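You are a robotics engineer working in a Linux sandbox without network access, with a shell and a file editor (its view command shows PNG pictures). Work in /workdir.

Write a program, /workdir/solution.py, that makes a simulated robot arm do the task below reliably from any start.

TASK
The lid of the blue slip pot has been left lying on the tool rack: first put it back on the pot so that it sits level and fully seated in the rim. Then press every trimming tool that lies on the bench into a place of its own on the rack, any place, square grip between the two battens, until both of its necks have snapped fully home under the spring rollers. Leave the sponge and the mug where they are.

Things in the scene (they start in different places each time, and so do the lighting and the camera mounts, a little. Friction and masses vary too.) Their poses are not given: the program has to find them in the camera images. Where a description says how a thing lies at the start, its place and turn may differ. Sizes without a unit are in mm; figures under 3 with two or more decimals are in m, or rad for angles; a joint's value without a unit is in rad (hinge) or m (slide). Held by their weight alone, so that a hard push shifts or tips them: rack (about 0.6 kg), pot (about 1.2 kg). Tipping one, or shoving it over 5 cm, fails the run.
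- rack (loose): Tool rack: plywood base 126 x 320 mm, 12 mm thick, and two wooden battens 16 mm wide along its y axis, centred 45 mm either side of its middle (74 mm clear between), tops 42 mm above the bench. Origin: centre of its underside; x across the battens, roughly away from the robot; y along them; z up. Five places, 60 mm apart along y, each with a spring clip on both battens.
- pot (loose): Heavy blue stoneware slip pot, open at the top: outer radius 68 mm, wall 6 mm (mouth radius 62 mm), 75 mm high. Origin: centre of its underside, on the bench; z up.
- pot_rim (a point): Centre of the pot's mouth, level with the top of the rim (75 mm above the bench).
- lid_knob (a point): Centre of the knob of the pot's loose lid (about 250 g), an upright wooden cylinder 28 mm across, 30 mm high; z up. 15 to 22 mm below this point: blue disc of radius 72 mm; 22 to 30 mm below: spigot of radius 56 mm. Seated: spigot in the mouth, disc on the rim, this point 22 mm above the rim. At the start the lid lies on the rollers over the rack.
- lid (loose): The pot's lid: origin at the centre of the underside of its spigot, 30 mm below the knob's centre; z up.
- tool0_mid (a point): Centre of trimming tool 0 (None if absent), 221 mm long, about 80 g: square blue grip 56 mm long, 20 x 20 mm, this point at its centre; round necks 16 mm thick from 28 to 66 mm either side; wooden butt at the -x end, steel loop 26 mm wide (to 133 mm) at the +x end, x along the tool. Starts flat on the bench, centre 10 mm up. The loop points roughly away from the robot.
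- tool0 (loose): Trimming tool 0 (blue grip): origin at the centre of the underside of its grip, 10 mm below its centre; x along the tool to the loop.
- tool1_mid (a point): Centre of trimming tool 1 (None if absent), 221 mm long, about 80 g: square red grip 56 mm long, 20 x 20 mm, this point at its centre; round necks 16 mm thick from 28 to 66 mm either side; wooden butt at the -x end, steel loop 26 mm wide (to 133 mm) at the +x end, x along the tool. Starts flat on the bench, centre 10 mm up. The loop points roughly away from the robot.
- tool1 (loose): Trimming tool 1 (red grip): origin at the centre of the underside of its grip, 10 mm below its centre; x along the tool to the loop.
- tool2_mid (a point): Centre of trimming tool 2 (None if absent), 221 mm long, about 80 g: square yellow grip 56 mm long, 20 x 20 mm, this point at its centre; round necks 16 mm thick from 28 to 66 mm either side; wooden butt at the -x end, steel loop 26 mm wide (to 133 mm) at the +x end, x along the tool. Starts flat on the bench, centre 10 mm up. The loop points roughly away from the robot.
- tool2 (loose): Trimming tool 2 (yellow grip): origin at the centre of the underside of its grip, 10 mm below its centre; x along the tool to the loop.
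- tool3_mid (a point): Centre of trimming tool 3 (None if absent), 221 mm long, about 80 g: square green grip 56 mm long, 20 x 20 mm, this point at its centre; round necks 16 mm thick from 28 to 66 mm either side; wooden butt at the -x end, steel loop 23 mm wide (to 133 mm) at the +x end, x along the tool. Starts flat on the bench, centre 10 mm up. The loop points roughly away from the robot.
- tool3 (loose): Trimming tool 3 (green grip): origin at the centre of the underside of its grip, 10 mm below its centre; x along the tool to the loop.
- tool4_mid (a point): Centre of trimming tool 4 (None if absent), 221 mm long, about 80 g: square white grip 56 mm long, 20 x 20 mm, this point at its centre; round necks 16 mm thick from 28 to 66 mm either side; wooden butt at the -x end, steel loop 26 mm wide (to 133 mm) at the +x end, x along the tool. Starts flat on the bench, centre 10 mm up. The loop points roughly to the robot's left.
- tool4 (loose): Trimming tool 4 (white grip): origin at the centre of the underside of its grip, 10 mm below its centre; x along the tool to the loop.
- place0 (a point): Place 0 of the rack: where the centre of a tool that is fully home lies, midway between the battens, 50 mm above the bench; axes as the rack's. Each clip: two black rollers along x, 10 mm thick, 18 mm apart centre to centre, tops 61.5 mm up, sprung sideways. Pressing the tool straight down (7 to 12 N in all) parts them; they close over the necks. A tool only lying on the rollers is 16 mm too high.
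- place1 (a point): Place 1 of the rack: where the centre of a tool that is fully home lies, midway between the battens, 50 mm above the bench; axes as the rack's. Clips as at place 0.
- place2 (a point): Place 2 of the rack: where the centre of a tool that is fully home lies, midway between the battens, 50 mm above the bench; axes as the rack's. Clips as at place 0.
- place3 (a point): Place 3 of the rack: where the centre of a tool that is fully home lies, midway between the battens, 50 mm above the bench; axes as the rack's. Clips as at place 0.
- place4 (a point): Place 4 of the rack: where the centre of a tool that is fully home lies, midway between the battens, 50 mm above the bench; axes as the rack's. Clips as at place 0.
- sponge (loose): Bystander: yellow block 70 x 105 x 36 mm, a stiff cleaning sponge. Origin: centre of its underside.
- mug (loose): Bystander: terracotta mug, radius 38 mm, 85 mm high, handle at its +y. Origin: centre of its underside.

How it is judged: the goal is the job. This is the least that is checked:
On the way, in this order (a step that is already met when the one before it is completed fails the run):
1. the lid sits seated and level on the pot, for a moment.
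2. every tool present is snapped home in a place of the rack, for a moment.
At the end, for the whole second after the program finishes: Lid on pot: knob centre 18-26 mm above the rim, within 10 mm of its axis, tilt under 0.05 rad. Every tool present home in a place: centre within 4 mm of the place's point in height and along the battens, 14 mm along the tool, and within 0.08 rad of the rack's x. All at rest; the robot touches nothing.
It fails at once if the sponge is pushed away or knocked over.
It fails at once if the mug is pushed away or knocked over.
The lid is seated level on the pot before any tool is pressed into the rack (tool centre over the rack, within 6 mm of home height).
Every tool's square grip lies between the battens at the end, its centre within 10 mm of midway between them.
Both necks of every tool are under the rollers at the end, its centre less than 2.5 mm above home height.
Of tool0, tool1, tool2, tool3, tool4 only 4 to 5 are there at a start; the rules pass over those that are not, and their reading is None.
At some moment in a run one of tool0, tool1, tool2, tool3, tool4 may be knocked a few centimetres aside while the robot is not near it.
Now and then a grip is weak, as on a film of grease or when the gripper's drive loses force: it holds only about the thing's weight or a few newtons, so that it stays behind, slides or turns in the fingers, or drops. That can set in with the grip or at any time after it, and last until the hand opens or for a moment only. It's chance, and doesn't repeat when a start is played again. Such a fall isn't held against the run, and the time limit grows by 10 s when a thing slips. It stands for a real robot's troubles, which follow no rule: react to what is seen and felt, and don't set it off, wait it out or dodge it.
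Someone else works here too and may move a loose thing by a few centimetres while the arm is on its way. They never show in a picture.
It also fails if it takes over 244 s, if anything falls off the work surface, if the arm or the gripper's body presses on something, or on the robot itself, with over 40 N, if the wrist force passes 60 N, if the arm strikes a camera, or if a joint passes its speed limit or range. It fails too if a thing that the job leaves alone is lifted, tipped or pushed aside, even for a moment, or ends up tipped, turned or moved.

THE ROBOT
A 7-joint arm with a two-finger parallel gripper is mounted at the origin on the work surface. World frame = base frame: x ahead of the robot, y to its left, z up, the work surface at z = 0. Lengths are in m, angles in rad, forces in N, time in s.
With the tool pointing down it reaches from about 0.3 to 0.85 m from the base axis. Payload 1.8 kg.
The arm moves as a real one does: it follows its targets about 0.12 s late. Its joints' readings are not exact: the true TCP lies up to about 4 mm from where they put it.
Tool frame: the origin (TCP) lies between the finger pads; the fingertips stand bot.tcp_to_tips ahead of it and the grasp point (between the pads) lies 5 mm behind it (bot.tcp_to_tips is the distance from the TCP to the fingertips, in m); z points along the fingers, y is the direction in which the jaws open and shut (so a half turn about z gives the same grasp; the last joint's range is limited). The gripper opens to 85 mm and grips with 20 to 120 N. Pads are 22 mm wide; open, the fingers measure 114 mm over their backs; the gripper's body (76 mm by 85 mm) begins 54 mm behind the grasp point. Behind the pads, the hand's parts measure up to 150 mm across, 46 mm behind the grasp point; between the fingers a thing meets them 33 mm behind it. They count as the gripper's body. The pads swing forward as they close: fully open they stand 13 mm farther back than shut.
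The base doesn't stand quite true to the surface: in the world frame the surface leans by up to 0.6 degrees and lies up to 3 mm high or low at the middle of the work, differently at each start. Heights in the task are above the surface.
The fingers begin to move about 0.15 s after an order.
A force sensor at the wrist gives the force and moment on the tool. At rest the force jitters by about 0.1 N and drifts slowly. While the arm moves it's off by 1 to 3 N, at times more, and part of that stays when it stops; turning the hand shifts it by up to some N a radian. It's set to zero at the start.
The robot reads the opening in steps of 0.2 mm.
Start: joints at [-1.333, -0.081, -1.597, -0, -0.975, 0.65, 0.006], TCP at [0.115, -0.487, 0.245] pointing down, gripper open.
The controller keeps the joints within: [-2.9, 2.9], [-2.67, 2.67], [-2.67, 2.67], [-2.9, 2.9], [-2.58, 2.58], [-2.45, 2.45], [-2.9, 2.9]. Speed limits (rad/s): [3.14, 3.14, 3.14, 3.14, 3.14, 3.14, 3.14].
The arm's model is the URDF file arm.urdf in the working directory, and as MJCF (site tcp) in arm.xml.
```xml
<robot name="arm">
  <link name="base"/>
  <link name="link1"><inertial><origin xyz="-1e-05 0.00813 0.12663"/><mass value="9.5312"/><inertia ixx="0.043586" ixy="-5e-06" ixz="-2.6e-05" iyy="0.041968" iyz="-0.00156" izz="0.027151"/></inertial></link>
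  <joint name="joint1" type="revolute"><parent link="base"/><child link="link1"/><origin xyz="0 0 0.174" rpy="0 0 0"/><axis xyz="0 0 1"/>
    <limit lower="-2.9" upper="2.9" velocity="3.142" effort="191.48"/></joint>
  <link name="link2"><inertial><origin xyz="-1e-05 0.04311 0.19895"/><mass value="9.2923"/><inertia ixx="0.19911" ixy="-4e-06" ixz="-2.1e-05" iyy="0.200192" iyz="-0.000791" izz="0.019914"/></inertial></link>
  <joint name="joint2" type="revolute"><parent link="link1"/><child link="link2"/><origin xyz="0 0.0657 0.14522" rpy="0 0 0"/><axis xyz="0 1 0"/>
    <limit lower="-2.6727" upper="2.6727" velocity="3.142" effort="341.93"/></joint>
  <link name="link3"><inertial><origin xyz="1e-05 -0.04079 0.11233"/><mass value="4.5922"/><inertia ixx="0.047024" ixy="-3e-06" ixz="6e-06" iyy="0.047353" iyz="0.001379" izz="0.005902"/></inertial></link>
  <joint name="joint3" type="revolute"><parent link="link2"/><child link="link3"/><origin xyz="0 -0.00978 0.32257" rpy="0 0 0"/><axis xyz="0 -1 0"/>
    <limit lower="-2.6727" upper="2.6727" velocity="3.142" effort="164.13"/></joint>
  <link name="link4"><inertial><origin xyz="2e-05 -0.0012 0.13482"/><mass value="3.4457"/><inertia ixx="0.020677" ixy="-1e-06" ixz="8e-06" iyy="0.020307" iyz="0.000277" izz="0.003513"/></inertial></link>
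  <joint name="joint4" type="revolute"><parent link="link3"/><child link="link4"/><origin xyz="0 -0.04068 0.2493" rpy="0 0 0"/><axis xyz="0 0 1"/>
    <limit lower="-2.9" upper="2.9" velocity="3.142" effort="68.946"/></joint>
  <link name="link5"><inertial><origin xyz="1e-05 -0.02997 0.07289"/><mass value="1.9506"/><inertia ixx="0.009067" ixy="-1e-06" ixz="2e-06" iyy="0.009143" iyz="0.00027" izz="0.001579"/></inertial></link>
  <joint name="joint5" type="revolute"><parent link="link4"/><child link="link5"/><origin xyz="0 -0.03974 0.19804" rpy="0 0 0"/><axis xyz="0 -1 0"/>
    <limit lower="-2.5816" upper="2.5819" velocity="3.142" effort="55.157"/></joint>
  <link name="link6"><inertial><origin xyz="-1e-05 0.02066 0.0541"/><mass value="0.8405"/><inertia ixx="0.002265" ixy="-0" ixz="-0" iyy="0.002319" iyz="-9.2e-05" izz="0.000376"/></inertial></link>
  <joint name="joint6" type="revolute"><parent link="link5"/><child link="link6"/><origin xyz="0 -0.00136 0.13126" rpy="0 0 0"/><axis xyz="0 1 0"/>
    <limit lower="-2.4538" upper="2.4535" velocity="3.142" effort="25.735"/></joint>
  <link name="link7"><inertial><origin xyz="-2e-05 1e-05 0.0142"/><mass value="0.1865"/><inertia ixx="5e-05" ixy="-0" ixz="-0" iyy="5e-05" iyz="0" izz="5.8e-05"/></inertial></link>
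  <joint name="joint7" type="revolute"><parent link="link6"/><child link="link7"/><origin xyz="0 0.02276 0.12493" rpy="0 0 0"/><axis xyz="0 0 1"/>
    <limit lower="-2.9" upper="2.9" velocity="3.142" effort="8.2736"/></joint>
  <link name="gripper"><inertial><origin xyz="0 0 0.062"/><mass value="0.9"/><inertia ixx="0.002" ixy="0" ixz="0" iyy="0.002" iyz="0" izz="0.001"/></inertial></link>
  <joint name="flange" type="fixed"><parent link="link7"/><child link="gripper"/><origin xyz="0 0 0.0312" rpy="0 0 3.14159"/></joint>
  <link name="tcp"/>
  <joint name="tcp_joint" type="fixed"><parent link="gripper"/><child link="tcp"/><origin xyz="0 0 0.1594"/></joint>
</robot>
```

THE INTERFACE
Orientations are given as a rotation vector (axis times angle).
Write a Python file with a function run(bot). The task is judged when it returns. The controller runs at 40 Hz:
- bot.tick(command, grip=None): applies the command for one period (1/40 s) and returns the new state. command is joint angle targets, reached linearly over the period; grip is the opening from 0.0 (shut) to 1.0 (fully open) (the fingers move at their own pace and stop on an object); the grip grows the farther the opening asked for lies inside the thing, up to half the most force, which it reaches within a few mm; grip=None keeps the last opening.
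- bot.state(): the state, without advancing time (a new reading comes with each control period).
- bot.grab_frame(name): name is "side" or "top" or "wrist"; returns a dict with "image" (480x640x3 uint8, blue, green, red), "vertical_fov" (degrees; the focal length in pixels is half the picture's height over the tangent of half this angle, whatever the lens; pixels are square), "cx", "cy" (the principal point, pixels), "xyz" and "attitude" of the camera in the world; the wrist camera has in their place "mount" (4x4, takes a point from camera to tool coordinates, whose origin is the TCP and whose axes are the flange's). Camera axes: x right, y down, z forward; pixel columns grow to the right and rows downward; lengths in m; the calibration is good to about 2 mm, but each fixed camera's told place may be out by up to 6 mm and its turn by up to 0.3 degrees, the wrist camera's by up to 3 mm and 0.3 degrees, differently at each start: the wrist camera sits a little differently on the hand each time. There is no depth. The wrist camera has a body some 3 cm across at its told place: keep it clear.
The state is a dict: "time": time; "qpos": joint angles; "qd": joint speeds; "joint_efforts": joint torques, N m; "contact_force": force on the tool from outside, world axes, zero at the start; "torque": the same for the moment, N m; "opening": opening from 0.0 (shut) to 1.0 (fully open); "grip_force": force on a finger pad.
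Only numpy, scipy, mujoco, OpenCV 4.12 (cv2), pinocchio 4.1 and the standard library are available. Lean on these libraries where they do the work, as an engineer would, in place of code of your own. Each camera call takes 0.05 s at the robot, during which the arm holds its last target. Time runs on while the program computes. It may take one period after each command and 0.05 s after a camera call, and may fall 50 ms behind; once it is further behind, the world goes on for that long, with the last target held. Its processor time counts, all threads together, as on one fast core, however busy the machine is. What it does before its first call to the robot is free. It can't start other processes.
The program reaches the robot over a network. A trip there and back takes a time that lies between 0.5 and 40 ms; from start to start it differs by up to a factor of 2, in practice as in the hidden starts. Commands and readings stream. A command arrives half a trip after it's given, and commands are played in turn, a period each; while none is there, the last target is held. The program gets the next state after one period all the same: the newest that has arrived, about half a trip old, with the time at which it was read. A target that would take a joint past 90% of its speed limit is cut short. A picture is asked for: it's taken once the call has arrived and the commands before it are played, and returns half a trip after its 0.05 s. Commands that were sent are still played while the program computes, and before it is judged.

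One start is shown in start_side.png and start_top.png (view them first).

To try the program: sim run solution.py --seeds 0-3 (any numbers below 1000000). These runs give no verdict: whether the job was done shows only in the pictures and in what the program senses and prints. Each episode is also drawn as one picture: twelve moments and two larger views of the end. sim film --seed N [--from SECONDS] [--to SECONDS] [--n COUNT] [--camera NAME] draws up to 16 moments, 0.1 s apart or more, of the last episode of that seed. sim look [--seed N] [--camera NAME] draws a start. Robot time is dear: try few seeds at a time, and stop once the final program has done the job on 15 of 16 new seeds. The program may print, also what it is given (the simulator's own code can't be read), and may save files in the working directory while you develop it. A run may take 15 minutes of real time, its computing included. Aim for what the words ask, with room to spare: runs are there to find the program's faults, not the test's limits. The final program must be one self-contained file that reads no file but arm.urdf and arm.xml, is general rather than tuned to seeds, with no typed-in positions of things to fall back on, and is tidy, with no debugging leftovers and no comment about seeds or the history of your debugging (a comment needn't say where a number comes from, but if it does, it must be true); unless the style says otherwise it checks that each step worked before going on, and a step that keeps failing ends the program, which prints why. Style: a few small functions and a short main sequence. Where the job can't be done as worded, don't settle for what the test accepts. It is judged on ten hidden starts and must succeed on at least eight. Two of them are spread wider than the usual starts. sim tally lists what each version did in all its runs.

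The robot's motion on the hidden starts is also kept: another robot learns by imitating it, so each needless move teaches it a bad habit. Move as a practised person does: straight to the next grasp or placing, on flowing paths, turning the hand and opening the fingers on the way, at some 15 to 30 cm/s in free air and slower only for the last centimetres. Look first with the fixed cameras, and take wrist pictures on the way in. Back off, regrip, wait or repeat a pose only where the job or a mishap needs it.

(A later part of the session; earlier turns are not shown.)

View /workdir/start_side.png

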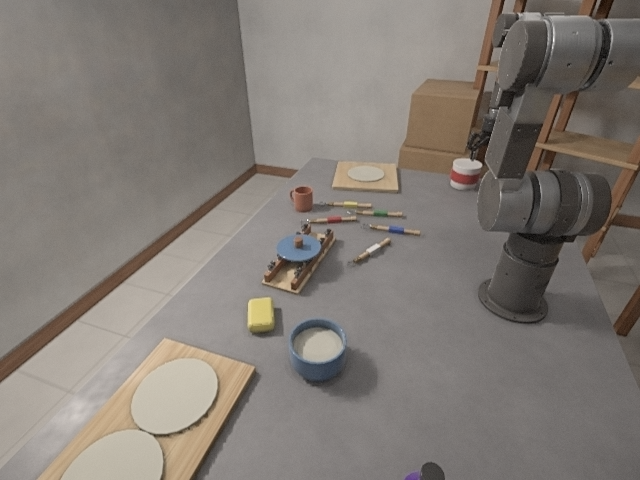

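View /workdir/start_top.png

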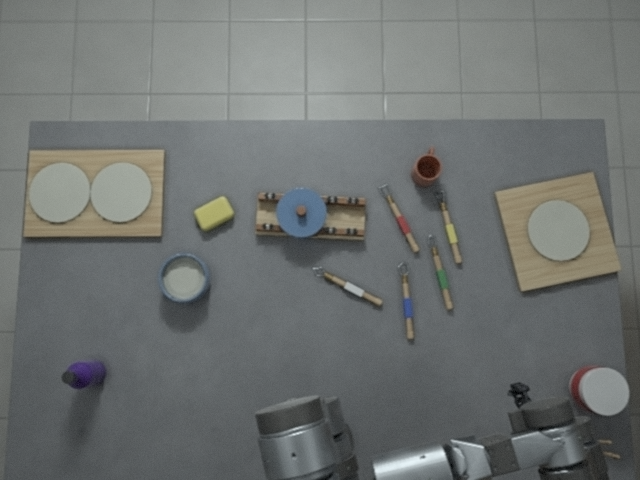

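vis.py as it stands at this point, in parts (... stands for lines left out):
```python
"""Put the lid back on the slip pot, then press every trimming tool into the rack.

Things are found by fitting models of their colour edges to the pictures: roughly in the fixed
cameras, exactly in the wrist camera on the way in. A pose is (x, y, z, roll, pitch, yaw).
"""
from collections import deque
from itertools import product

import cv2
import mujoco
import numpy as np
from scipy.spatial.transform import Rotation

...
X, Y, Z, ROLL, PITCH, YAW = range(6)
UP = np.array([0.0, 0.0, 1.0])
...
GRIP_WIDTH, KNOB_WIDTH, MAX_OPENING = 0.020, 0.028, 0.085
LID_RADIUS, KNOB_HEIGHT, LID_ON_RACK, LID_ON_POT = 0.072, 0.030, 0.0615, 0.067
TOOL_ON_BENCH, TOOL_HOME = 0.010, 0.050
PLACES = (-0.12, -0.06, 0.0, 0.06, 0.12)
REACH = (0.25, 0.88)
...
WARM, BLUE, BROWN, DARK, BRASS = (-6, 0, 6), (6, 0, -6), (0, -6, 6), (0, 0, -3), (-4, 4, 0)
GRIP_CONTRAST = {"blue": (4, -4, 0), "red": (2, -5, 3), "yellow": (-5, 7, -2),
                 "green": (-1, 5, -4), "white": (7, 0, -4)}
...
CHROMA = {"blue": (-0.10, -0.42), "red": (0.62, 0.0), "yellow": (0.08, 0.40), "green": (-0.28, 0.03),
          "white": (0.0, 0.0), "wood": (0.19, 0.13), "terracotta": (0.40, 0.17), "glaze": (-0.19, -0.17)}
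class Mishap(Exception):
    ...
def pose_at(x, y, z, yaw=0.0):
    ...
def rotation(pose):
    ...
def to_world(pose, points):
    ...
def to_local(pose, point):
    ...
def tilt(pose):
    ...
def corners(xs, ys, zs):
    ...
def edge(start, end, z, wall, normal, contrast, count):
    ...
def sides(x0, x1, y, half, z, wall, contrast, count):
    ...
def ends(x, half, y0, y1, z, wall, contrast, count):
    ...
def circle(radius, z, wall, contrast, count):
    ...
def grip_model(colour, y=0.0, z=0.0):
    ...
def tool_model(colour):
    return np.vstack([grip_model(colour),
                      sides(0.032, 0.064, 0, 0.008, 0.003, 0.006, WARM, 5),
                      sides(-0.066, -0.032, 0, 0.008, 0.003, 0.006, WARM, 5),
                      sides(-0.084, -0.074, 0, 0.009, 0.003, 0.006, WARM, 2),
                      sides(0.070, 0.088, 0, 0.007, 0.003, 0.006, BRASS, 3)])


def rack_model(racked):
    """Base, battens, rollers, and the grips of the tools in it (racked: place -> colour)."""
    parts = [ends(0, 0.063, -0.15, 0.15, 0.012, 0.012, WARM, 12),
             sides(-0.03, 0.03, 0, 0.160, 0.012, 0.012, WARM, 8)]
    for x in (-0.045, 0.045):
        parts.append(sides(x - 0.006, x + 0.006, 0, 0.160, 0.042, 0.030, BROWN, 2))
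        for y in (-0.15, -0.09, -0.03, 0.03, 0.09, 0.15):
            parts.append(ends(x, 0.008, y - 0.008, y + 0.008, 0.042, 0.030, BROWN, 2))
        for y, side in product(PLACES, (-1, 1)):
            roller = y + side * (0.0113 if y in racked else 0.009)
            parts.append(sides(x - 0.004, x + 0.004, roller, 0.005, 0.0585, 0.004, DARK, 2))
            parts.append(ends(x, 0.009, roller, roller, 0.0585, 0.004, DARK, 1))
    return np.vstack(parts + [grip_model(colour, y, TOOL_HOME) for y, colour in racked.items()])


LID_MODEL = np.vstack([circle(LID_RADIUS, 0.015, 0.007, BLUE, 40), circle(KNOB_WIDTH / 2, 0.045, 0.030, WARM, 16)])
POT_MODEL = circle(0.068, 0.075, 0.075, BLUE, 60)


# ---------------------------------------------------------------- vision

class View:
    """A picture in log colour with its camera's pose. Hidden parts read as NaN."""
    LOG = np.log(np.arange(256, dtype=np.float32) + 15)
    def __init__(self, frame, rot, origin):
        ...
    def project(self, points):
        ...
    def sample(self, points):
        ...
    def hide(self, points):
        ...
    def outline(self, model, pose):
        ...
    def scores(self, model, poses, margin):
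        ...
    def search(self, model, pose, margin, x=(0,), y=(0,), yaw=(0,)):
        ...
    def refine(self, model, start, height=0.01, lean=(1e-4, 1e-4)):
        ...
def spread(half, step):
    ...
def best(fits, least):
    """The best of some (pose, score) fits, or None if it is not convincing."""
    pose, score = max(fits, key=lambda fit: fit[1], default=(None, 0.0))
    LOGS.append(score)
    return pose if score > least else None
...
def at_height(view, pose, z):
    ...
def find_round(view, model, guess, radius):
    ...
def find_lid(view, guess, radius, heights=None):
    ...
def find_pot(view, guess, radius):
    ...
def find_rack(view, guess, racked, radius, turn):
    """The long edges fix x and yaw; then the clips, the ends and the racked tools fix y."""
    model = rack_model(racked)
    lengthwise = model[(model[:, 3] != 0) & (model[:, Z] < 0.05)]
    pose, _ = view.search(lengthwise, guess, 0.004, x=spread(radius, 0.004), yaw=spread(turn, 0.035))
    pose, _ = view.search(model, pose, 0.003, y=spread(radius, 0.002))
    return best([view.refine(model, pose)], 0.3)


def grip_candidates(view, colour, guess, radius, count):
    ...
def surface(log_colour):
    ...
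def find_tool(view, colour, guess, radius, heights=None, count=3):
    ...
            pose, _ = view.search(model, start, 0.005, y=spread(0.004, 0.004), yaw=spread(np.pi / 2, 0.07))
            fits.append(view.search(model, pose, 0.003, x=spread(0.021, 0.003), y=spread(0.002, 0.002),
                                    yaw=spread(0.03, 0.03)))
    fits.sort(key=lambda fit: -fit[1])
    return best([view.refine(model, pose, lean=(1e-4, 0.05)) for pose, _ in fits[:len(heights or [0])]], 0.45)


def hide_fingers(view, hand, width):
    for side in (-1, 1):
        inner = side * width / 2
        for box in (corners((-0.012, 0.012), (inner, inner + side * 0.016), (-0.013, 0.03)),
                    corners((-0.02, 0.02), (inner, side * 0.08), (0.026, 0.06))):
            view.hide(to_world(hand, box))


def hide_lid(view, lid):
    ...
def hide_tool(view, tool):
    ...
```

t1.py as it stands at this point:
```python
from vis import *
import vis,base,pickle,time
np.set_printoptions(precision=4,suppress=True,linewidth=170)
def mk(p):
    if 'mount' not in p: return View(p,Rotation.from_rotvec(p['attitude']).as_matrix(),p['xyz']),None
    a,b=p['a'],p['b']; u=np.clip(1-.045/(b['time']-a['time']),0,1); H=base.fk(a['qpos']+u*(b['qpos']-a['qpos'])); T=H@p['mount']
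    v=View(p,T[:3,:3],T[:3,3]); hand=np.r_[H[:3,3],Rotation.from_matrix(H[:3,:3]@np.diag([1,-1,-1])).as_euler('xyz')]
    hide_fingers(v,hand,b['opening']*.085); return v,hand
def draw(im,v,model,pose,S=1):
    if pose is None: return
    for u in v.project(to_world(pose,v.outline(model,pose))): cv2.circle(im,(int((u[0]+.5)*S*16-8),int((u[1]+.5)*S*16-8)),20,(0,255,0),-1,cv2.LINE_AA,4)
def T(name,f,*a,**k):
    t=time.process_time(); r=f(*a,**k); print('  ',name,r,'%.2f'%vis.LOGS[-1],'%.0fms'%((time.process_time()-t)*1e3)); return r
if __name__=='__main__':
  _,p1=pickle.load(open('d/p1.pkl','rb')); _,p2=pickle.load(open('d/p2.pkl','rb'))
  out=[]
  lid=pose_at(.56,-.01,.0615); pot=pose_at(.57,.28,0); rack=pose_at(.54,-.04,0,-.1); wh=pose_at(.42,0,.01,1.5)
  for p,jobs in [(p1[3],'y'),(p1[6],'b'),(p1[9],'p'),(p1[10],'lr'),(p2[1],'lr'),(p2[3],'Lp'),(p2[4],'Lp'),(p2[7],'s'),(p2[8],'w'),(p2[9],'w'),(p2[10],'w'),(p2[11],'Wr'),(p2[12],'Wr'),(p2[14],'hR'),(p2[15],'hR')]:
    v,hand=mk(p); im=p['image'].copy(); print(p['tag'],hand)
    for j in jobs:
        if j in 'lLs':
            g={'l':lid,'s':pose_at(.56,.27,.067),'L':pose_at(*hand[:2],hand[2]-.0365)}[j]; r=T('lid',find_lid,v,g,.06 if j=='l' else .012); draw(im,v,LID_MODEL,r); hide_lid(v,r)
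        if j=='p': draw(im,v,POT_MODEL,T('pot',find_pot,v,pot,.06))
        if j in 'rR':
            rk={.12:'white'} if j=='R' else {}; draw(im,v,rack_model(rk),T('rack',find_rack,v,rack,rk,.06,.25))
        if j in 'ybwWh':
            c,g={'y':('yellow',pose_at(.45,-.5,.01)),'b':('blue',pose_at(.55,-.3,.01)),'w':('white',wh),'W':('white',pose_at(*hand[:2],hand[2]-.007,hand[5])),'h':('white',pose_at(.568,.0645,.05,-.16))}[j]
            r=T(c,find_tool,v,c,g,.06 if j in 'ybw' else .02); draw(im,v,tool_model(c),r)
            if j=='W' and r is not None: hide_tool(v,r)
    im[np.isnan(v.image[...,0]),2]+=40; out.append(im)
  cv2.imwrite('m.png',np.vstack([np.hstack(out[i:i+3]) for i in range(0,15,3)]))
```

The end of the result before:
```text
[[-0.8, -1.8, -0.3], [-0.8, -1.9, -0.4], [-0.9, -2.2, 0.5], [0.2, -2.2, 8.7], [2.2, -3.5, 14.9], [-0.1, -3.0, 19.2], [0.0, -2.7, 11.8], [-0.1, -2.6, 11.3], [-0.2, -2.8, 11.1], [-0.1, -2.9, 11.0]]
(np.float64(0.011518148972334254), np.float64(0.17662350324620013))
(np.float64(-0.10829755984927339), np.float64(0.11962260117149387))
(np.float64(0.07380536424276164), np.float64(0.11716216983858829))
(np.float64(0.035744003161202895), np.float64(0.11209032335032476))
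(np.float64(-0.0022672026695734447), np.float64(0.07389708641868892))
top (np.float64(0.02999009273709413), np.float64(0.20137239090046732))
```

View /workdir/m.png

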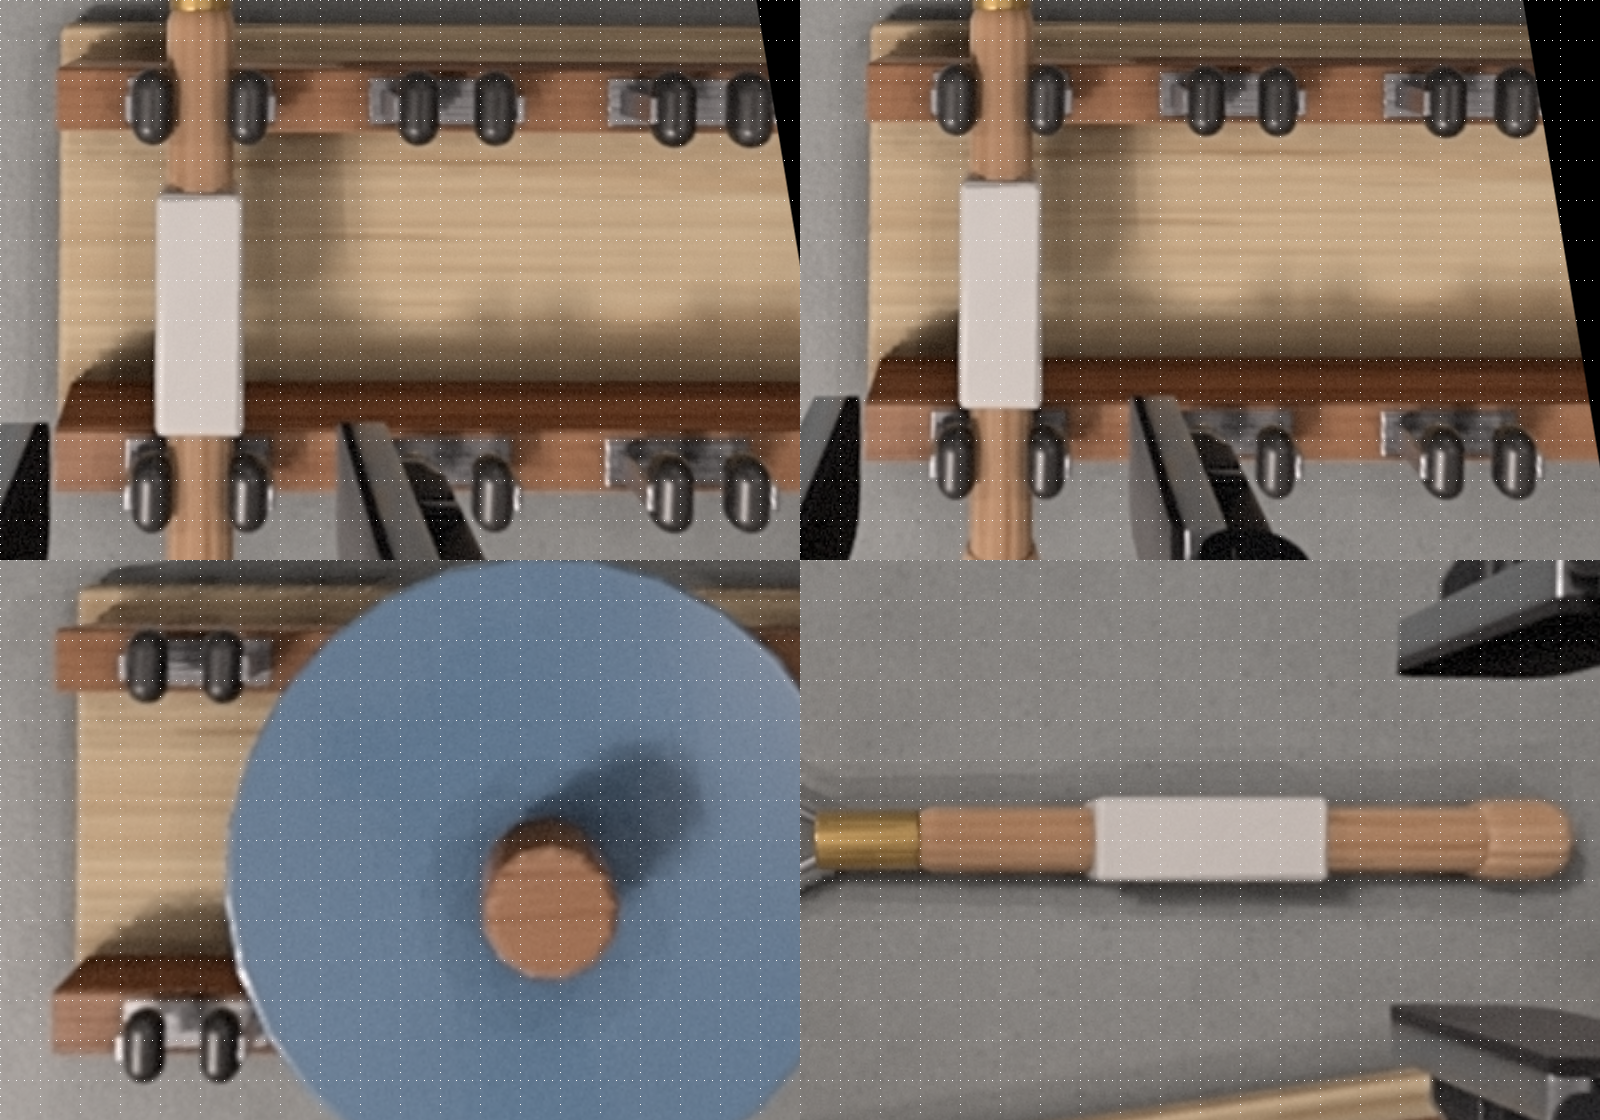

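```bash
cd /workdir; python - <<'E'
s=open('vis.py').read()
def rep(a,b):
    global s
    assert a in s,a
    s=s.replace(a,b)
rep("    LOGS.append(score)\n","");rep("LOGS=[]\n","\n")
rep("""sides(-0.084, -0.074, 0, 0.009, 0.003, 0.006, WARM, 2),
                      sides(0.070, 0.088, 0, 0.007, 0.003, 0.006, BRASS, 3)])""","""sides(-0.082, -0.070, 0, 0.0095, 0.004, 0.008, WARM, 2),
                      sides(0.074, 0.094, 0, 0.007, 0.003, 0.006, BRASS, 5),
                      edge((0.072, -0.003), (0.072, 0.003), 0.007, 0, (-1, 0), BRASS, 3)])""")
rep("""0, 0.160, 0.042, 0.030, BROWN, 2))
        for y in (-0.15, -0.09, -0.03, 0.03, 0.09, 0.15):
            parts.append(ends(x, 0.008, y - 0.008, y + 0.008, 0.042, 0.030, BROWN, 2))
""","""0, 0.156, 0.042, 0.030, BROWN, 3))
        parts.append(ends(x, 0.008, -0.15, 0.15, 0.042, 0.030, BROWN, 20))
""")
rep("0.0113","0.0115")
rep("circle(LID_RADIUS, 0.015, 0.007, BLUE, 40), circle(KNOB_WIDTH / 2, 0.045, 0.030, WARM, 16)","circle(0.0714, 0.015, 0.007, BLUE, 40), circle(0.0138, 0.045, 0.030, WARM, 16)")
rep("circle(0.068, 0.075","circle(0.0676, 0.075")
rep("""    pose, _ = view.search(lengthwise, guess""","""    pose, _ = view.search(lengthwise, guess""")
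rep("model[(model[:, 3] != 0) & (model[:, Z] < 0.05)]","model[(model[:, 3] != 0) & (model[:, Z] < 0.05)]")
rep("""(-0.013, 0.03)),
                    corners((-0.02, 0.02), (inner, side * 0.08), (0.026, 0.06))):""","""(tips, 0.03)),
                    corners((-0.012, 0.012), (inner, side * 0.08), (0.033, 0.06))):""")
rep("def hide_fingers(view, hand, width):\n","def hide_fingers(view, hand, width):\n    tips = -0.014 + 0.013 * (width / MAX_OPENING) ** 3\n")
rep("def hide_fingers(",'''def find_held(view, model, guess, lean):
    """Fit of a thing in the fingers, which may have slid a little along them."""
    pose, _ = view.search(model, guess, 0.002, x=spread(0.016, 0.002), y=spread(0.004, 0.002))
    return best([view.refine(model, pose, lean=lean)], 0.3)


def hide_fingers(''')
s+='''

# ---------------------------------------------------------------- the arm

PERIOD = 1 / 40
CRUISE, CLOSING, CREEP = 0.26, 0.15, 0.04
TURN_RADIUS = 0.2       # a turn of the hand is paced like a move along an arc of this radius
TRAVEL_HEIGHT = 0.15    # a carried thing clears the mug, the pot and the rack
PICTURE_AGE = 0.045     # how much older a picture is than the state that follows it
HAND_DOWN = np.diag([1.0, -1.0, -1.0])


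def lifted(pose, height):
    return pose + pose_at(0, 0, height)


def level(pose, z):
    return pose_at(pose[X], pose[Y], z, pose[YAW])


class Arm:
    """Keeps the hand pointing down. A lead point runs along straight legs and the hand follows a
    smoothed trail of it, so that successive moves blend into one flowing path."""

    WINDOW = np.hanning(19)[1:-1] / np.hanning(19).sum()

    def __init__(self, bot):
        self.bot, self.state = bot, bot.state()
        self.model = mujoco.MjModel.from_xml_path("arm.xml")
        self.data = mujoco.MjData(self.model)
        self.joints = self.posture = self.state["qpos"].copy()
        self.grip, self.held_width = 1.0, None
        self.forces = deque(maxlen=8)
        self.restart(level(self.hand, self.hand[Z]))

    def restart(self, pose):
        self.lead, self.trail = pose, deque([pose] * len(self.WINDOW), maxlen=len(self.WINDOW))

    def forward(self, joints):
        self.data.qpos[:] = joints
        mujoco.mj_kinematics(self.model, self.data)
        return self.data.site_xmat[0].reshape(3, 3).copy(), self.data.site_xpos[0].copy()

    def hand_pose(self, joints):
        rot, position = self.forward(joints)
        return np.r_[position, Rotation.from_matrix(rot @ HAND_DOWN).as_euler("xyz")]

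    @property
    def hand(self):
        return self.hand_pose(self.state["qpos"])

    @property
    def width(self):
        return self.state["opening"] * MAX_OPENING

    def solve(self, pose):
        """Joint angles for the pose, near the last ones; the spare joint keeps the starting posture."""
        joints, jacobian, wanted = self.joints, np.zeros((6, 7)), rotation(pose) @ HAND_DOWN
        for _ in range(2):
            rot, position = self.forward(joints)
            mujoco.mj_comPos(self.model, self.data)
            mujoco.mj_jacSite(self.model, self.data, jacobian[:3], jacobian[3:], 0)
            error = np.r_[pose[:3] - position, Rotation.from_matrix(wanted @ rot.T).as_rotvec()]
            drift = 0.02 * (self.posture - joints) * [0, 1, 1, 1, 1, 1, 0]
            joints = joints + drift + jacobian.T @ np.linalg.solve(jacobian @ jacobian.T + 1e-5 * np.eye(6),
                                                                   error - jacobian @ drift)
        joints = np.clip(joints, self.joints - 2.5 * PERIOD, self.joints + 2.5 * PERIOD)
        return np.clip(joints, self.model.jnt_range[:, 0] + 0.05, self.model.jnt_range[:, 1] - 0.05)

    def tick(self):
        self.trail.append(self.lead)
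        self.joints = self.solve(self.WINDOW @ np.array(self.trail))
        self.state = self.bot.tick(self.joints, self.grip)
        self.forces.append(self.state["contact_force"][Z])
        if self.held_width and self.width < self.held_width - 0.007:
            self.held_width = None
            raise Mishap("it slipped out of the fingers")

    def leg(self, goal, speed):
        """Ticks the lead point to the goal, yielding after each tick."""
        start = self.lead
        length = max(np.linalg.norm((goal - start)[:3]), TURN_RADIUS * abs(goal[YAW] - start[YAW]))
        for share in np.linspace(0, 1, max(1, round(length / speed / PERIOD)) + 1)[1:]:
            self.lead = start + share * (goal - start)
            yield self.tick()

    def move(self, goal, speed=CRUISE):
        for _ in self.leg(goal, speed):
            if np.linalg.norm(self.state["contact_force"]) > 30:
                self.restart(level(self.hand, self.hand[Z]))
                raise Mishap("the hand bumped into something")

    def catch_up(self):
        for _ in self.WINDOW:
            yield self.tick()

    def settle(self):
        for _ in self.catch_up():
            pass

    def lower(self, goal, speed, force):
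        """Goes down to the goal. Stops and returns True if something pushes back with this force."""
        free = np.median(self.forces)
        for _ in chain(self.leg(goal, speed), self.catch_up()):
            if self.state["contact_force"][Z] - free > force:
                self.restart(level(self.WINDOW @ np.array(self.trail), self.hand[Z] - 0.001))
                return True
        return False

    def set_opening(self, width):
        self.grip, self.held_width = width / MAX_OPENING, None

    def wait_for(self, condition, seconds):
        for _ in range(round(seconds / PERIOD)):
            self.tick()
            if condition():
                return True
        return False

    def grasp(self, width):
        self.set_opening(0.0)
        self.wait_for(lambda: self.state["grip_force"] > 40 or self.width < width - 0.007, 0.7)
        if not width - 0.005 < self.width < width + 0.006:
            raise Mishap(f"the fingers closed to {self.width * 1000:.0f} mm")
        self.held_width = width

    def await_opening(self):
        self.wait_for(lambda: abs(self.width - self.grip * MAX_OPENING) < 0.004, 0.8)

    def fixed_view(self, name="top"):
        frame = self.bot.grab_frame(name)
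        return View(frame, Rotation.from_rotvec(frame["attitude"]).as_matrix(), np.asarray(frame["xyz"]))

    def wrist_view(self):
        """A wrist picture with the fingers hidden; view.hand is where the hand was when it was taken."""
        before = self.bot.state()
        frame = self.bot.grab_frame("wrist")
        after = self.state = self.bot.state()
        back = min(1.0, PICTURE_AGE / max(after["time"] - before["time"], 1e-3))
        joints = after["qpos"] + back * (before["qpos"] - after["qpos"])
        rot, position = self.forward(joints)
        view = View(frame, rot @ frame["mount"][:3, :3], position + rot @ frame["mount"][:3, 3])
        view.hand = self.hand_pose(joints)
        hide_fingers(view, view.hand, self.width)
        return view


def travel(arm, goal):
    """Straight up until clear of everything, then across to the goal."""
    if arm.lead[Z] < TRAVEL_HEIGHT - 0.005:
        arm.move(level(arm.lead, TRAVEL_HEIGHT))
    arm.move(goal)


def close_in(arm, aim, entry, hover, sight):
    """Comes in from aim + entry to aim + hover and returns the aim as sight(wrist view) corrects it.
    If the thing turns out to have been moved, follows it and looks again."""
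    travel(arm, aim + entry)
    for _ in range(4):
        arm.move(aim + hover, CLOSING)
        expected, aim = aim, sight(arm.wrist_view())
        if np.linalg.norm((aim - expected)[:3]) < 0.022 and abs(aim[YAW] - expected[YAW]) < 0.25:
            return aim
        arm.lead = level(arm.lead, aim[Z] + entry[Z])
        arm.move(aim + entry, CLOSING)
    raise Mishap("it is somewhere else at every look")


def seen(pose, name):
    if pose is None:
        raise Mishap(f"cannot see the {name}")
    if not REACH[0] < np.hypot(pose[X], pose[Y]) < REACH[1]:
        raise Mishap(f"the {name} is out of reach")
    return pose


def carried(hand, offset):
    """Pose of a thing that sits at this offset in the hand (both are poses, the offset in hand axes)."""
    return np.r_[to_world(hand, offset[:3]), hand[3:] + offset[3:]]


def offset_in(hand, thing):
    return np.r_[to_local(hand, thing), thing[3:] - hand[3:]]


def hand_for(target, offset):
    """The hand pose that brings a thing held at this offset to the target."""
    hand = pose_at(0, 0, 0, target[YAW] - offset[YAW])
    hand[:3] = target[:3] - to_world(hand, offset[:3])
    return hand


# ---------------------------------------------------------------- the scene

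WORK_CENTRE, WORK_RADIUS = pose_at(0.55, 0, 0), 0.62    # what the top camera searches: the space within reach
LID_HEIGHTS = (0.0, 0.02, 0.04, 0.06, 0.08)
TOOL_HEIGHTS = (0.01, 0.03, 0.05, 0.07)


class Scene:
    """The latest known poses, first taken from the top camera."""

    def __init__(self, arm):
        view = arm.fixed_view()
        self.tools, self.racked = {}, {}
        self.lid = seen(find_lid(view, level(WORK_CENTRE, LID_ON_RACK), 0.35), "lid")
        hide_lid(view, self.lid)
        self.pot = seen(find_pot(view, WORK_CENTRE, WORK_RADIUS), "pot")
        self.rack = seen(find_rack(view, level(self.lid, 0), {}, 0.11, 0.7), "rack")
        self.find_new_tools(view)

    def find_new_tools(self, view):
        for colour in GRIP_CONTRAST.keys() - self.tools.keys() - set(self.racked.values()):
            loop = np.pi / 2 if colour == "white" else 0.0
            tool = find_tool(view, colour, pose_at(*WORK_CENTRE[:2], TOOL_ON_BENCH, loop), WORK_RADIUS)
            if tool is not None and REACH[0] < np.hypot(tool[X], tool[Y]) < REACH[1]:
                self.tools[colour] = tool

    def next_tool(self, but=None):
        """From left to right, so that the tool in front of the rack goes before others overhang it."""
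        return max(self.tools.keys() - {but}, key=lambda colour: self.tools[colour][Y], default=None)

    def follow_tool(self, view, colour):
        if colour is not None:
            tool = find_tool(view, colour, self.tools[colour], 0.08, count=2)
            self.tools[colour] = self.tools[colour] if tool is None else tool

    def next_place(self):
        """The leftmost of as many free places as are needed at the end nearest to the tools."""
        return [y for y in PLACES if y not in self.racked][:len(self.tools)][-1]

    def home(self, place):
        return carried(self.rack, pose_at(0, place, TOOL_HOME))

    def place_under(self, tool):
        """The free place whose clips the tool lies on or in, and how far it is above home."""
        for place in set(PLACES) - self.racked.keys():
            off = offset_in(self.home(place), tool)
            if abs(off[X]) < 0.009 and abs(off[Y]) < 0.004 and -0.01 < off[Z] < 0.025 and abs(off[YAW]) < 0.07:
                return place, off[Z]
        return None, None


def look_for(arm, name, guess, find):
    """After a mishap: looks for the thing from above, then with the arm out of the top camera's way."""
    travel(arm, pose_at(*guess[:2], 0.25, arm.lead[YAW]))
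    arm.settle()
    pose = find(arm.wrist_view(), guess, 0.16)
    if pose is None:
        side = -1 if guess[Y] > 0 else 1
        travel(arm, pose_at(0.3, 0.4 * side, 0.25))
        arm.settle()
        pose = find(arm.fixed_view(), pose_at(*WORK_CENTRE[:2], guess[Z], guess[YAW]), WORK_RADIUS)
    return seen(pose, name)


# ---------------------------------------------------------------- the lid

LID_OPENING = 0.060
KNOB_HOLD = 0.006       # the TCP above the knob's centre: the fingertips stay clear of the disc


def pick_lid(arm, scene):
    """Grasps the knob with the hand turned so that the wrist camera will see the pot past the lid."""
    heading = np.arctan2(*(scene.pot - scene.lid)[[Y, X]])
    yaw = np.clip(heading - np.pi / 4, -1.5, 1.5)
    if tilt(scene.lid) > 0.12:      # jaws across the lean, so that they set the knob upright
        yaw = np.arctan(-scene.lid[PITCH] / (-scene.lid[ROLL] or 1e-6))

    def grasp_pose():
        return lifted(pose_at(*to_world(scene.lid, KNOB_HEIGHT * UP), yaw), KNOB_HOLD)

    def sight(view):
        scene.lid = seen(find_lid(view, scene.lid, 0.07), "lid")
        return grasp_pose()

    arm.set_opening(LID_OPENING)
    aim = close_in(arm, grasp_pose(), pose_at(0, 0, 0.12), pose_at(0, 0, 0.04), sight)
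    arm.move(lifted(aim, 0.018), 0.08)
    if arm.lower(aim, CREEP, 8) and arm.hand[Z] > aim[Z] + 0.01:
        raise Mishap("the fingers were stopped above the knob")
    arm.grasp(KNOB_WIDTH)


def put_lid(arm, scene):
    """Carries the lid in at a slant, which keeps the pot's far rim in view, and sets it down."""
    yaw = arm.lead[YAW]
    offset = pose_at(0, 0, -KNOB_HEIGHT - KNOB_HOLD, -yaw)
    back = -pose_at(np.cos(yaw + np.pi / 4), np.sin(yaw + np.pi / 4), 0)

    def sight(view):
        nonlocal offset
        lid = seen(find_held(view, LID_MODEL, carried(view.hand, offset), (0.005, 0.005)), "lid in the hand")
        offset = offset_in(view.hand, lid)
        hide_lid(view, lid)
        pot = find_pot(view, scene.pot, 0.06)
        scene.pot = seen(find_pot(arm.fixed_view("side"), scene.pot, 0.1) if pot is None else pot, "pot")
        return seat_pose()

    def seat_pose():
        return hand_for(lifted(scene.pot, LID_ON_POT), offset)

    aim = close_in(arm, seat_pose(), lifted(0.08 * back, 0.055), lifted(0.008 * back, 0.035), sight)
    arm.move(lifted(aim, 0.022), 0.06)
    arm.lower(lifted(aim, -0.015), 0.03, 6)
    scene.lid = lifted(scene.pot, LID_ON_POT)


def seat_lid(arm, scene, again):
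    if again:
        scene.lid = look_for(arm, "lid", scene.lid, lambda *where: find_lid(*where, LID_HEIGHTS))
        pot = find_pot(arm.fixed_view("side"), scene.pot, 0.1)
        if lid_is_seated(scene):
            return
        scene.pot = scene.pot if pot is None else pot
    pick_lid(arm, scene)
    try:
        put_lid(arm, scene)
    except Mishap:
        scene.lid = abandon(arm, LID_OPENING, KNOB_HEIGHT, scene.lid)
        raise
    arm.set_opening(LID_OPENING)
    arm.tick()
    scene.follow_tool(arm.fixed_view(), scene.next_tool())
    arm.await_opening()
    arm.move(lifted(arm.lead, 0.085), CLOSING)
    scene.lid = seen(find_lid(arm.wrist_view(), scene.lid, 0.03), "lid")
    if not lid_is_seated(scene):
        raise Mishap("the lid is not seated")


def lid_is_seated(scene):
    off = scene.lid - lifted(scene.pot, LID_ON_POT)
    return np.hypot(off[X], off[Y]) < 0.012 and abs(off[Z]) < 0.01 and tilt(scene.lid) < 0.045


def abandon(arm, opening, below, origin):
    """Ends a carry that went wrong. A thing still in the hand is put back where it was taken from.
    Returns where to look for it."""
    try:
        if arm.held_width:
            travel(arm, pose_at(*origin[:2], max(arm.lead[Z], TRAVEL_HEIGHT), arm.grasp_yaw))
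            arm.move(level(arm.lead, origin[Z] + below + 0.07), CLOSING)
            arm.lower(level(arm.lead, origin[Z] + below + 0.003), CREEP, 15)
    except Mishap:
        pass
    arm.set_opening(opening)
    guess = level(arm.hand, origin[Z])
    arm.await_opening()
    return guess


# ---------------------------------------------------------------- the tools

TOOL_OPENING, TIGHT_OPENING = 0.038, 0.029
TOOL_HOLD = 0.010       # the TCP above a grip's centre: the fingertips stay 6 mm above the bench
PRESS_FORCE = 16.0


def crowded(scene, colour):
    """Whether the rack or another tool lies where the open fingers would come down."""
    tool = scene.tools[colour]
    near_rack = (np.abs(to_local(scene.rack, tool)[:2]) < (0.063 + 0.038, 0.160 + 0.038)).all()
    others = [to_local(other, tool) for name, other in scene.tools.items() if name != colour]
    return near_rack or any(-0.10 < x < 0.145 and abs(y) < 0.045 for x, y, _ in others)


def pick_tool(arm, scene, colour):
    def grasp_pose():
        arm.set_opening(TIGHT_OPENING if crowded(scene, colour) else TOOL_OPENING)
        return level(scene.tools[colour], scene.tools[colour][Z] + TOOL_HOLD)

    def sight(view):
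        scene.tools[colour] = seen(find_tool(view, colour, scene.tools[colour], 0.07, count=2), f"{colour} tool")
        return grasp_pose()

    aim = grasp_pose()
    entry = pose_at(0, 0, max(0.10, TRAVEL_HEIGHT - 0.01 - aim[Z]))
    aim = close_in(arm, aim, entry, pose_at(0, 0, 0.055 if crowded(scene, colour) else 0.04), sight)
    arm.move(lifted(aim, 0.05 if crowded(scene, colour) else 0.018), 0.08)
    if arm.lower(aim, CREEP, 8) and arm.hand[Z] > aim[Z] + 0.008:
        raise Mishap("the fingers were stopped above the grip")
    arm.grasp(GRIP_WIDTH)


def press_tool(arm, scene, colour, place):
    """Carries the tool over the place and presses it in. Returns whether it met a firm stop."""
    offset = pose_at(0, 0, -TOOL_HOLD)

    def sight(view):
        nonlocal offset
        tool = find_held(view, tool_model(colour), carried(view.hand, offset), (1e-4, 0.1))
        offset = offset_in(view.hand, seen(tool, "tool in the hand"))
        if abs(offset[PITCH]) > 0.15:
            raise Mishap("the tool has turned in the fingers")
        hide_tool(view, tool)
        scene.rack = seen(find_rack(view, scene.rack, scene.racked, 0.065, 0.25), "rack")
        return hand_for(scene.home(place), offset)

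    for _ in range(3):
        aim = close_in(arm, hand_for(scene.home(place), offset), pose_at(0, 0, 0.095), pose_at(0, 0, 0.035), sight)
        arm.move(lifted(aim, 0.026), 0.06)
        firm = arm.lower(lifted(aim, -0.012), 0.035, PRESS_FORCE)
        if arm.hand[Z] < aim[Z] + 0.012:
            return firm
    raise Mishap("the tool does not go in between the rollers")


def push_tool(arm, scene, colour):
    """Presses home, with the shut fingertips, a tool that already lies on its clips."""
    top = lifted(level(scene.tools[colour], scene.tools[colour][Z]), GRIP_WIDTH / 2 + arm.bot.tcp_to_tips)
    arm.move(level(arm.lead, max(arm.lead[Z], top[Z] + 0.025)), CLOSING)
    arm.move(lifted(top, 0.025), CLOSING)
    arm.set_opening(0.0)
    arm.await_opening()
    firm = arm.lower(lifted(top, -0.03), 0.035, PRESS_FORCE)
    arm.move(lifted(arm.lead, 0.02), CLOSING)
    arm.set_opening(TOOL_OPENING)
    return firm


def inspect_tool(arm, scene, colour, guess):
    """With the fingers open over the rack: the place that the tool lies in and its height above home."""
    arm.await_opening()
    view = arm.wrist_view()
    scene.tools[colour] = guess
    tool = scene.tools[colour] = seen(find_held(view, tool_model(colour), guess, (1e-4, 0.1)), f"{colour} tool")
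    hide_tool(view, tool)
    scene.rack = seen(best([view.refine(rack_model(scene.racked), scene.rack, height=0.003)], 0.25), "rack")
    return scene.place_under(tool)


def rack_tool(arm, scene, colour, again):
    place, firm = None, False
    if again:
        scene.tools[colour] = look_for(arm, f"{colour} tool", scene.tools[colour],
                                       lambda view, *where: find_tool(view, colour, *where, TOOL_HEIGHTS))
        rack = find_rack(arm.fixed_view(), scene.rack, scene.racked, 0.08, 0.35)
        place, _ = scene.place_under(scene.tools[colour])
    if place is None:
        place = scene.next_place()
        pick_tool(arm, scene, colour)
        try:
            firm = press_tool(arm, scene, colour, place)
        except Mishap:
            scene.tools[colour] = abandon(arm, TOOL_OPENING, TOOL_HOLD, scene.tools[colour])
            raise
        arm.set_opening(TOOL_OPENING)
        arm.tick()
        scene.follow_tool(arm.fixed_view(), scene.next_tool(but=colour))
        place, height = inspect_tool(arm, scene, colour, scene.home(place))
    if place is not None and not (firm and height < 0.005):
        firm = push_tool(arm, scene, colour)
        place, height = inspect_tool(arm, scene, colour, scene.home(place))
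    if place is None or not firm or height > 0.005:
        raise Mishap("the tool is not home")
    scene.racked[place] = colour
    del scene.tools[colour]


# ---------------------------------------------------------------- the job

def persist(name, step, tries=5):
    """Runs step(again) until it works."""
    for attempt in range(tries):
        try:
            return step(attempt > 0)
        except Mishap as mishap:
            print(f"{name}: {mishap}")
    raise Mishap(f"{name} failed {tries} times")


def run(bot):
    arm = Arm(bot)
    try:
        scene = Scene(arm)
        persist("seating the lid", lambda again: seat_lid(arm, scene, again))
        while colour := scene.next_tool():
            persist(f"racking the {colour} tool", lambda again: rack_tool(arm, scene, colour, again))
        print(f"The lid is seated and {len(scene.racked)} tools are home.")
    except Mishap as mishap:
        print(f"Giving up: {mishap}")
    arm.move(lifted(arm.lead, 0.07), CLOSING)
    arm.settle()
'''
rep("from itertools import product","from itertools import chain, product")
rep("        self.held_width = width\n","        self.held_width, self.grasp_yaw = width, self.lead[YAW]\n")
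open('solution.py','w').write(s)
E
sed -i 's/^from vis import \*/from solution import */; s/^import vis,base/import solution as vis,base/' t1.py
python - <<'E'
s=open('/workdir/t1.py').read()
s=s.replace("def mk(p)","""vis.LOGS=[]
_b=vis.best
def _best(f,l):
    vis.LOGS.append(max([x[1] for x in f],default=0)); return _b(f,l)
vis.best=_best
def mk(p)""")
s=s.replace("r=T(c,find_tool,v,c,g,.06 if j in 'ybw' else .02);","r=T(c,find_tool,v,c,g,.06) if j in 'ybw' else T(c,find_held,v,tool_model(c),g,(1e-4,.1));")
s=s.replace("(p2[10],'w')","(p2[13],'hr')")
open('/workdir/t1.py','w').write(s)
E
export OMP_NUM_THREADS=1; python t1.py
cat > t2.py <<'E'
from t1 import *
import glob,re
_,p1=pickle.load(open('d/p1.pkl','rb'))
out=[]
for i in range(24):
    p=dict(p1[0],image=cv2.imread(f'tops/{i}.png')); v=mk(p)[0]
    class A: fixed_view=lambda s:v
    vis.LOGS.clear(); t=time.process_time()
    try: sc=Scene(A())
    except Mishap as e: print(i,e,np.round(vis.LOGS,2)); continue
    print(i,np.round(vis.LOGS[:3],2),np.sort(np.round(vis.LOGS[3:],2)),sorted(sc.tools),'z',np.round([sc.lid[2],sc.rack[2]]+[t[2] for t in sc.tools.values()],3),'tilt %.2f %.2fs'%(tilt(sc.lid),time.process_time()-t))
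    im=cv2.resize(p['image'],None,fx=1.4,fy=1.4)
    def dr(m,pose):
        for u in v.project(to_world(pose,v.outline(m,pose))): im[int((u[1]+.5)*1.4),int((u[0]+.5)*1.4)]=(0,255,0)
    dr(LID_MODEL,sc.lid);dr(POT_MODEL,sc.pot);dr(rack_model({}),sc.rack)
    for c,t in sc.tools.items(): dr(tool_model(c),t)
    out.append(im[220:500,190:750])
while len(out)%3: out.append(out[0]*0)
cv2.imwrite('m2.png',np.vstack([np.hstack(out[i:i+3]) for i in range(0,len(out),3)]))
E
python t2.py
```

View /workdir/m2.png

```text
yel [ 0.4498 -0.5192  0.12   -0.0003 -0.0001  0.2996]
   yellow [ 0.4515 -0.527   0.0148 -0.     -0.0051  0.2899] 0.82 21ms
blue10 [ 0.5548 -0.312   0.102   0.0003 -0.0052 -0.57  ]
   blue [ 0.551  -0.3107  0.0102 -0.     -0.0075 -0.5653] 0.84 12ms
pot [ 0.563   0.2698  0.22   -0.0003 -0.0001 -0.0001]
   pot [ 0.5602  0.2714  0.0026 -0.      0.      0.    ] 0.82 15ms
lid25 [ 0.5568 -0.0168  0.2501 -0.0003 -0.0003  0.0006]
   lid [ 0.5555 -0.0195  0.0653  0.0019  0.0027 -0.    ] 0.89 14ms
   rack [ 0.5497 -0.0531  0.0036  0.     -0.     -0.1623] 0.57 27ms
lid [ 0.5549 -0.0203  0.1701 -0.0001  0.0002  0.7998]
   lid [ 0.556  -0.0207  0.0649 -0.0084  0.0072  0.    ] 0.88 15ms
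   rack None 0.20 27ms
pot90 [0.5604 0.1795 0.1602 0.0003 0.0009 0.7997]
   lid [ 0.5606  0.1785  0.1263 -0.0215  0.0292  0.    ] 0.81 7ms
   pot [0.559  0.2663 0.0008 0.     0.     0.    ] 0.49 15ms
pot35 [0.5605 0.2362 0.1397 0.0007 0.0019 0.8007]
   lid [ 0.5607  0.2353  0.1057 -0.0168  0.025   0.    ] 0.81 7ms
   pot [0.5615 0.2708 0.0003 0.     0.     0.    ] 0.67 15ms
seated [ 0.5615  0.2716  0.161  -0.0009 -0.0018  0.8003]
   lid [ 0.5624  0.2712  0.0708 -0.0096  0.007   0.    ] 0.86 7ms
w [ 0.43   -0.0014  0.1515 -0.0026 -0.0004  1.5707]
   white [ 0.429  -0.0036  0.0129 -0.     -0.0107  1.5547] 0.85 20ms
w6 [ 0.4287 -0.0019  0.0597  0.0015 -0.0003  1.5697]
   white [ 0.4293 -0.0035  0.0136 -0.     -0.0074  1.5541] 0.84 21ms
home [ 0.5673  0.0645  0.0579 -0.0018  0.0054 -0.1607]
   white [ 0.5638  0.0642  0.051  -0.      0.0257 -0.1569] 0.76 7ms
   rack [ 0.5497 -0.0543  0.0035  0.      0.     -0.1645] 0.38 28ms
rack15 [ 0.5669  0.0639  0.1493 -0.0004  0.0027 -0.1618]
   white [ 0.5638  0.0636  0.1429 -0.      0.0158 -0.1603] 0.76 7ms
   rack [ 0.5502 -0.0535  0.0035  0.      0.     -0.1667] 0.57 28ms
rack10 [ 0.5679  0.0644  0.0995 -0.0006  0.0008 -0.1609]
   white [ 0.5647  0.0642  0.0928 -0.      0.018  -0.1591] 0.77 7ms
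   rack [ 0.55   -0.0539  0.0047  0.      0.     -0.166 ] 0.50 29ms
after [ 0.5683  0.0644  0.1006 -0.     -0.0012 -0.1608]
   white [ 0.565   0.0645  0.052  -0.      0.0135 -0.1591] 0.83 7ms
   rack [ 0.5498 -0.0546  0.0052  0.      0.     -0.1579] 0.59 30ms
after15 [ 0.5685  0.0645  0.151   0.0001 -0.0016 -0.1609]
   white [ 0.5654  0.0649  0.0522 -0.     -0.0068 -0.158 ] 0.82 7ms
   rack [ 0.5498 -0.0541  0.0028  0.      0.     -0.1581] 0.59 30ms
0 cannot see the pot [0.8 0.3]
1 cannot see the pot [0.79 0.33]
2 cannot see the pot [0.81 0.32]
3 cannot see the pot [0.79 0.3 ]
4 cannot see the pot [0.79 0.34]
5 cannot see the pot [0.81 0.32]
6 cannot see the pot [0.79 0.29]
7 cannot see the pot [0.79 0.35]
8 cannot see the pot [0.76 0.31]
9 cannot see the pot [0.8 0.3]
10 cannot see the pot [0.77 0.29]
11 cannot see the pot [0.8  0.31]
12 cannot see the pot [0.8 0.3]
13 cannot see the pot [0.79 0.28]
14 cannot see the pot [0.79 0.27]
15 cannot see the pot [0.7 0.3]
16 cannot see the pot [0.79 0.32]
17 cannot see the pot [0.79 0.27]
18 cannot see the pot [0.8  0.33]
19 cannot see the pot [0.78 0.33]
20 cannot see the pot [0.8  0.31]
21 cannot see the pot [0.79 0.26]
22 cannot see the pot [0.77 0.25]
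23 cannot see the pot [0.8  0.33]
Traceback (most recent call last):
  File "/workdir/t2.py", line 19, in <module>
    cv2.imwrite('m2.png',np.vstack([np.hstack(out[i:i+3]) for i in range(0,len(out),3)]))
                         ~~~~~~~~~^^^^^^^^^^^^^^^^^^^^^^^^^^^^^^^^^^^^^^^^^^^^^^^^^^^^^^
ValueError: need at least one array to concatenate
```

```text
The path /workdir/m2.png does not exist. Please provide a valid path.
```

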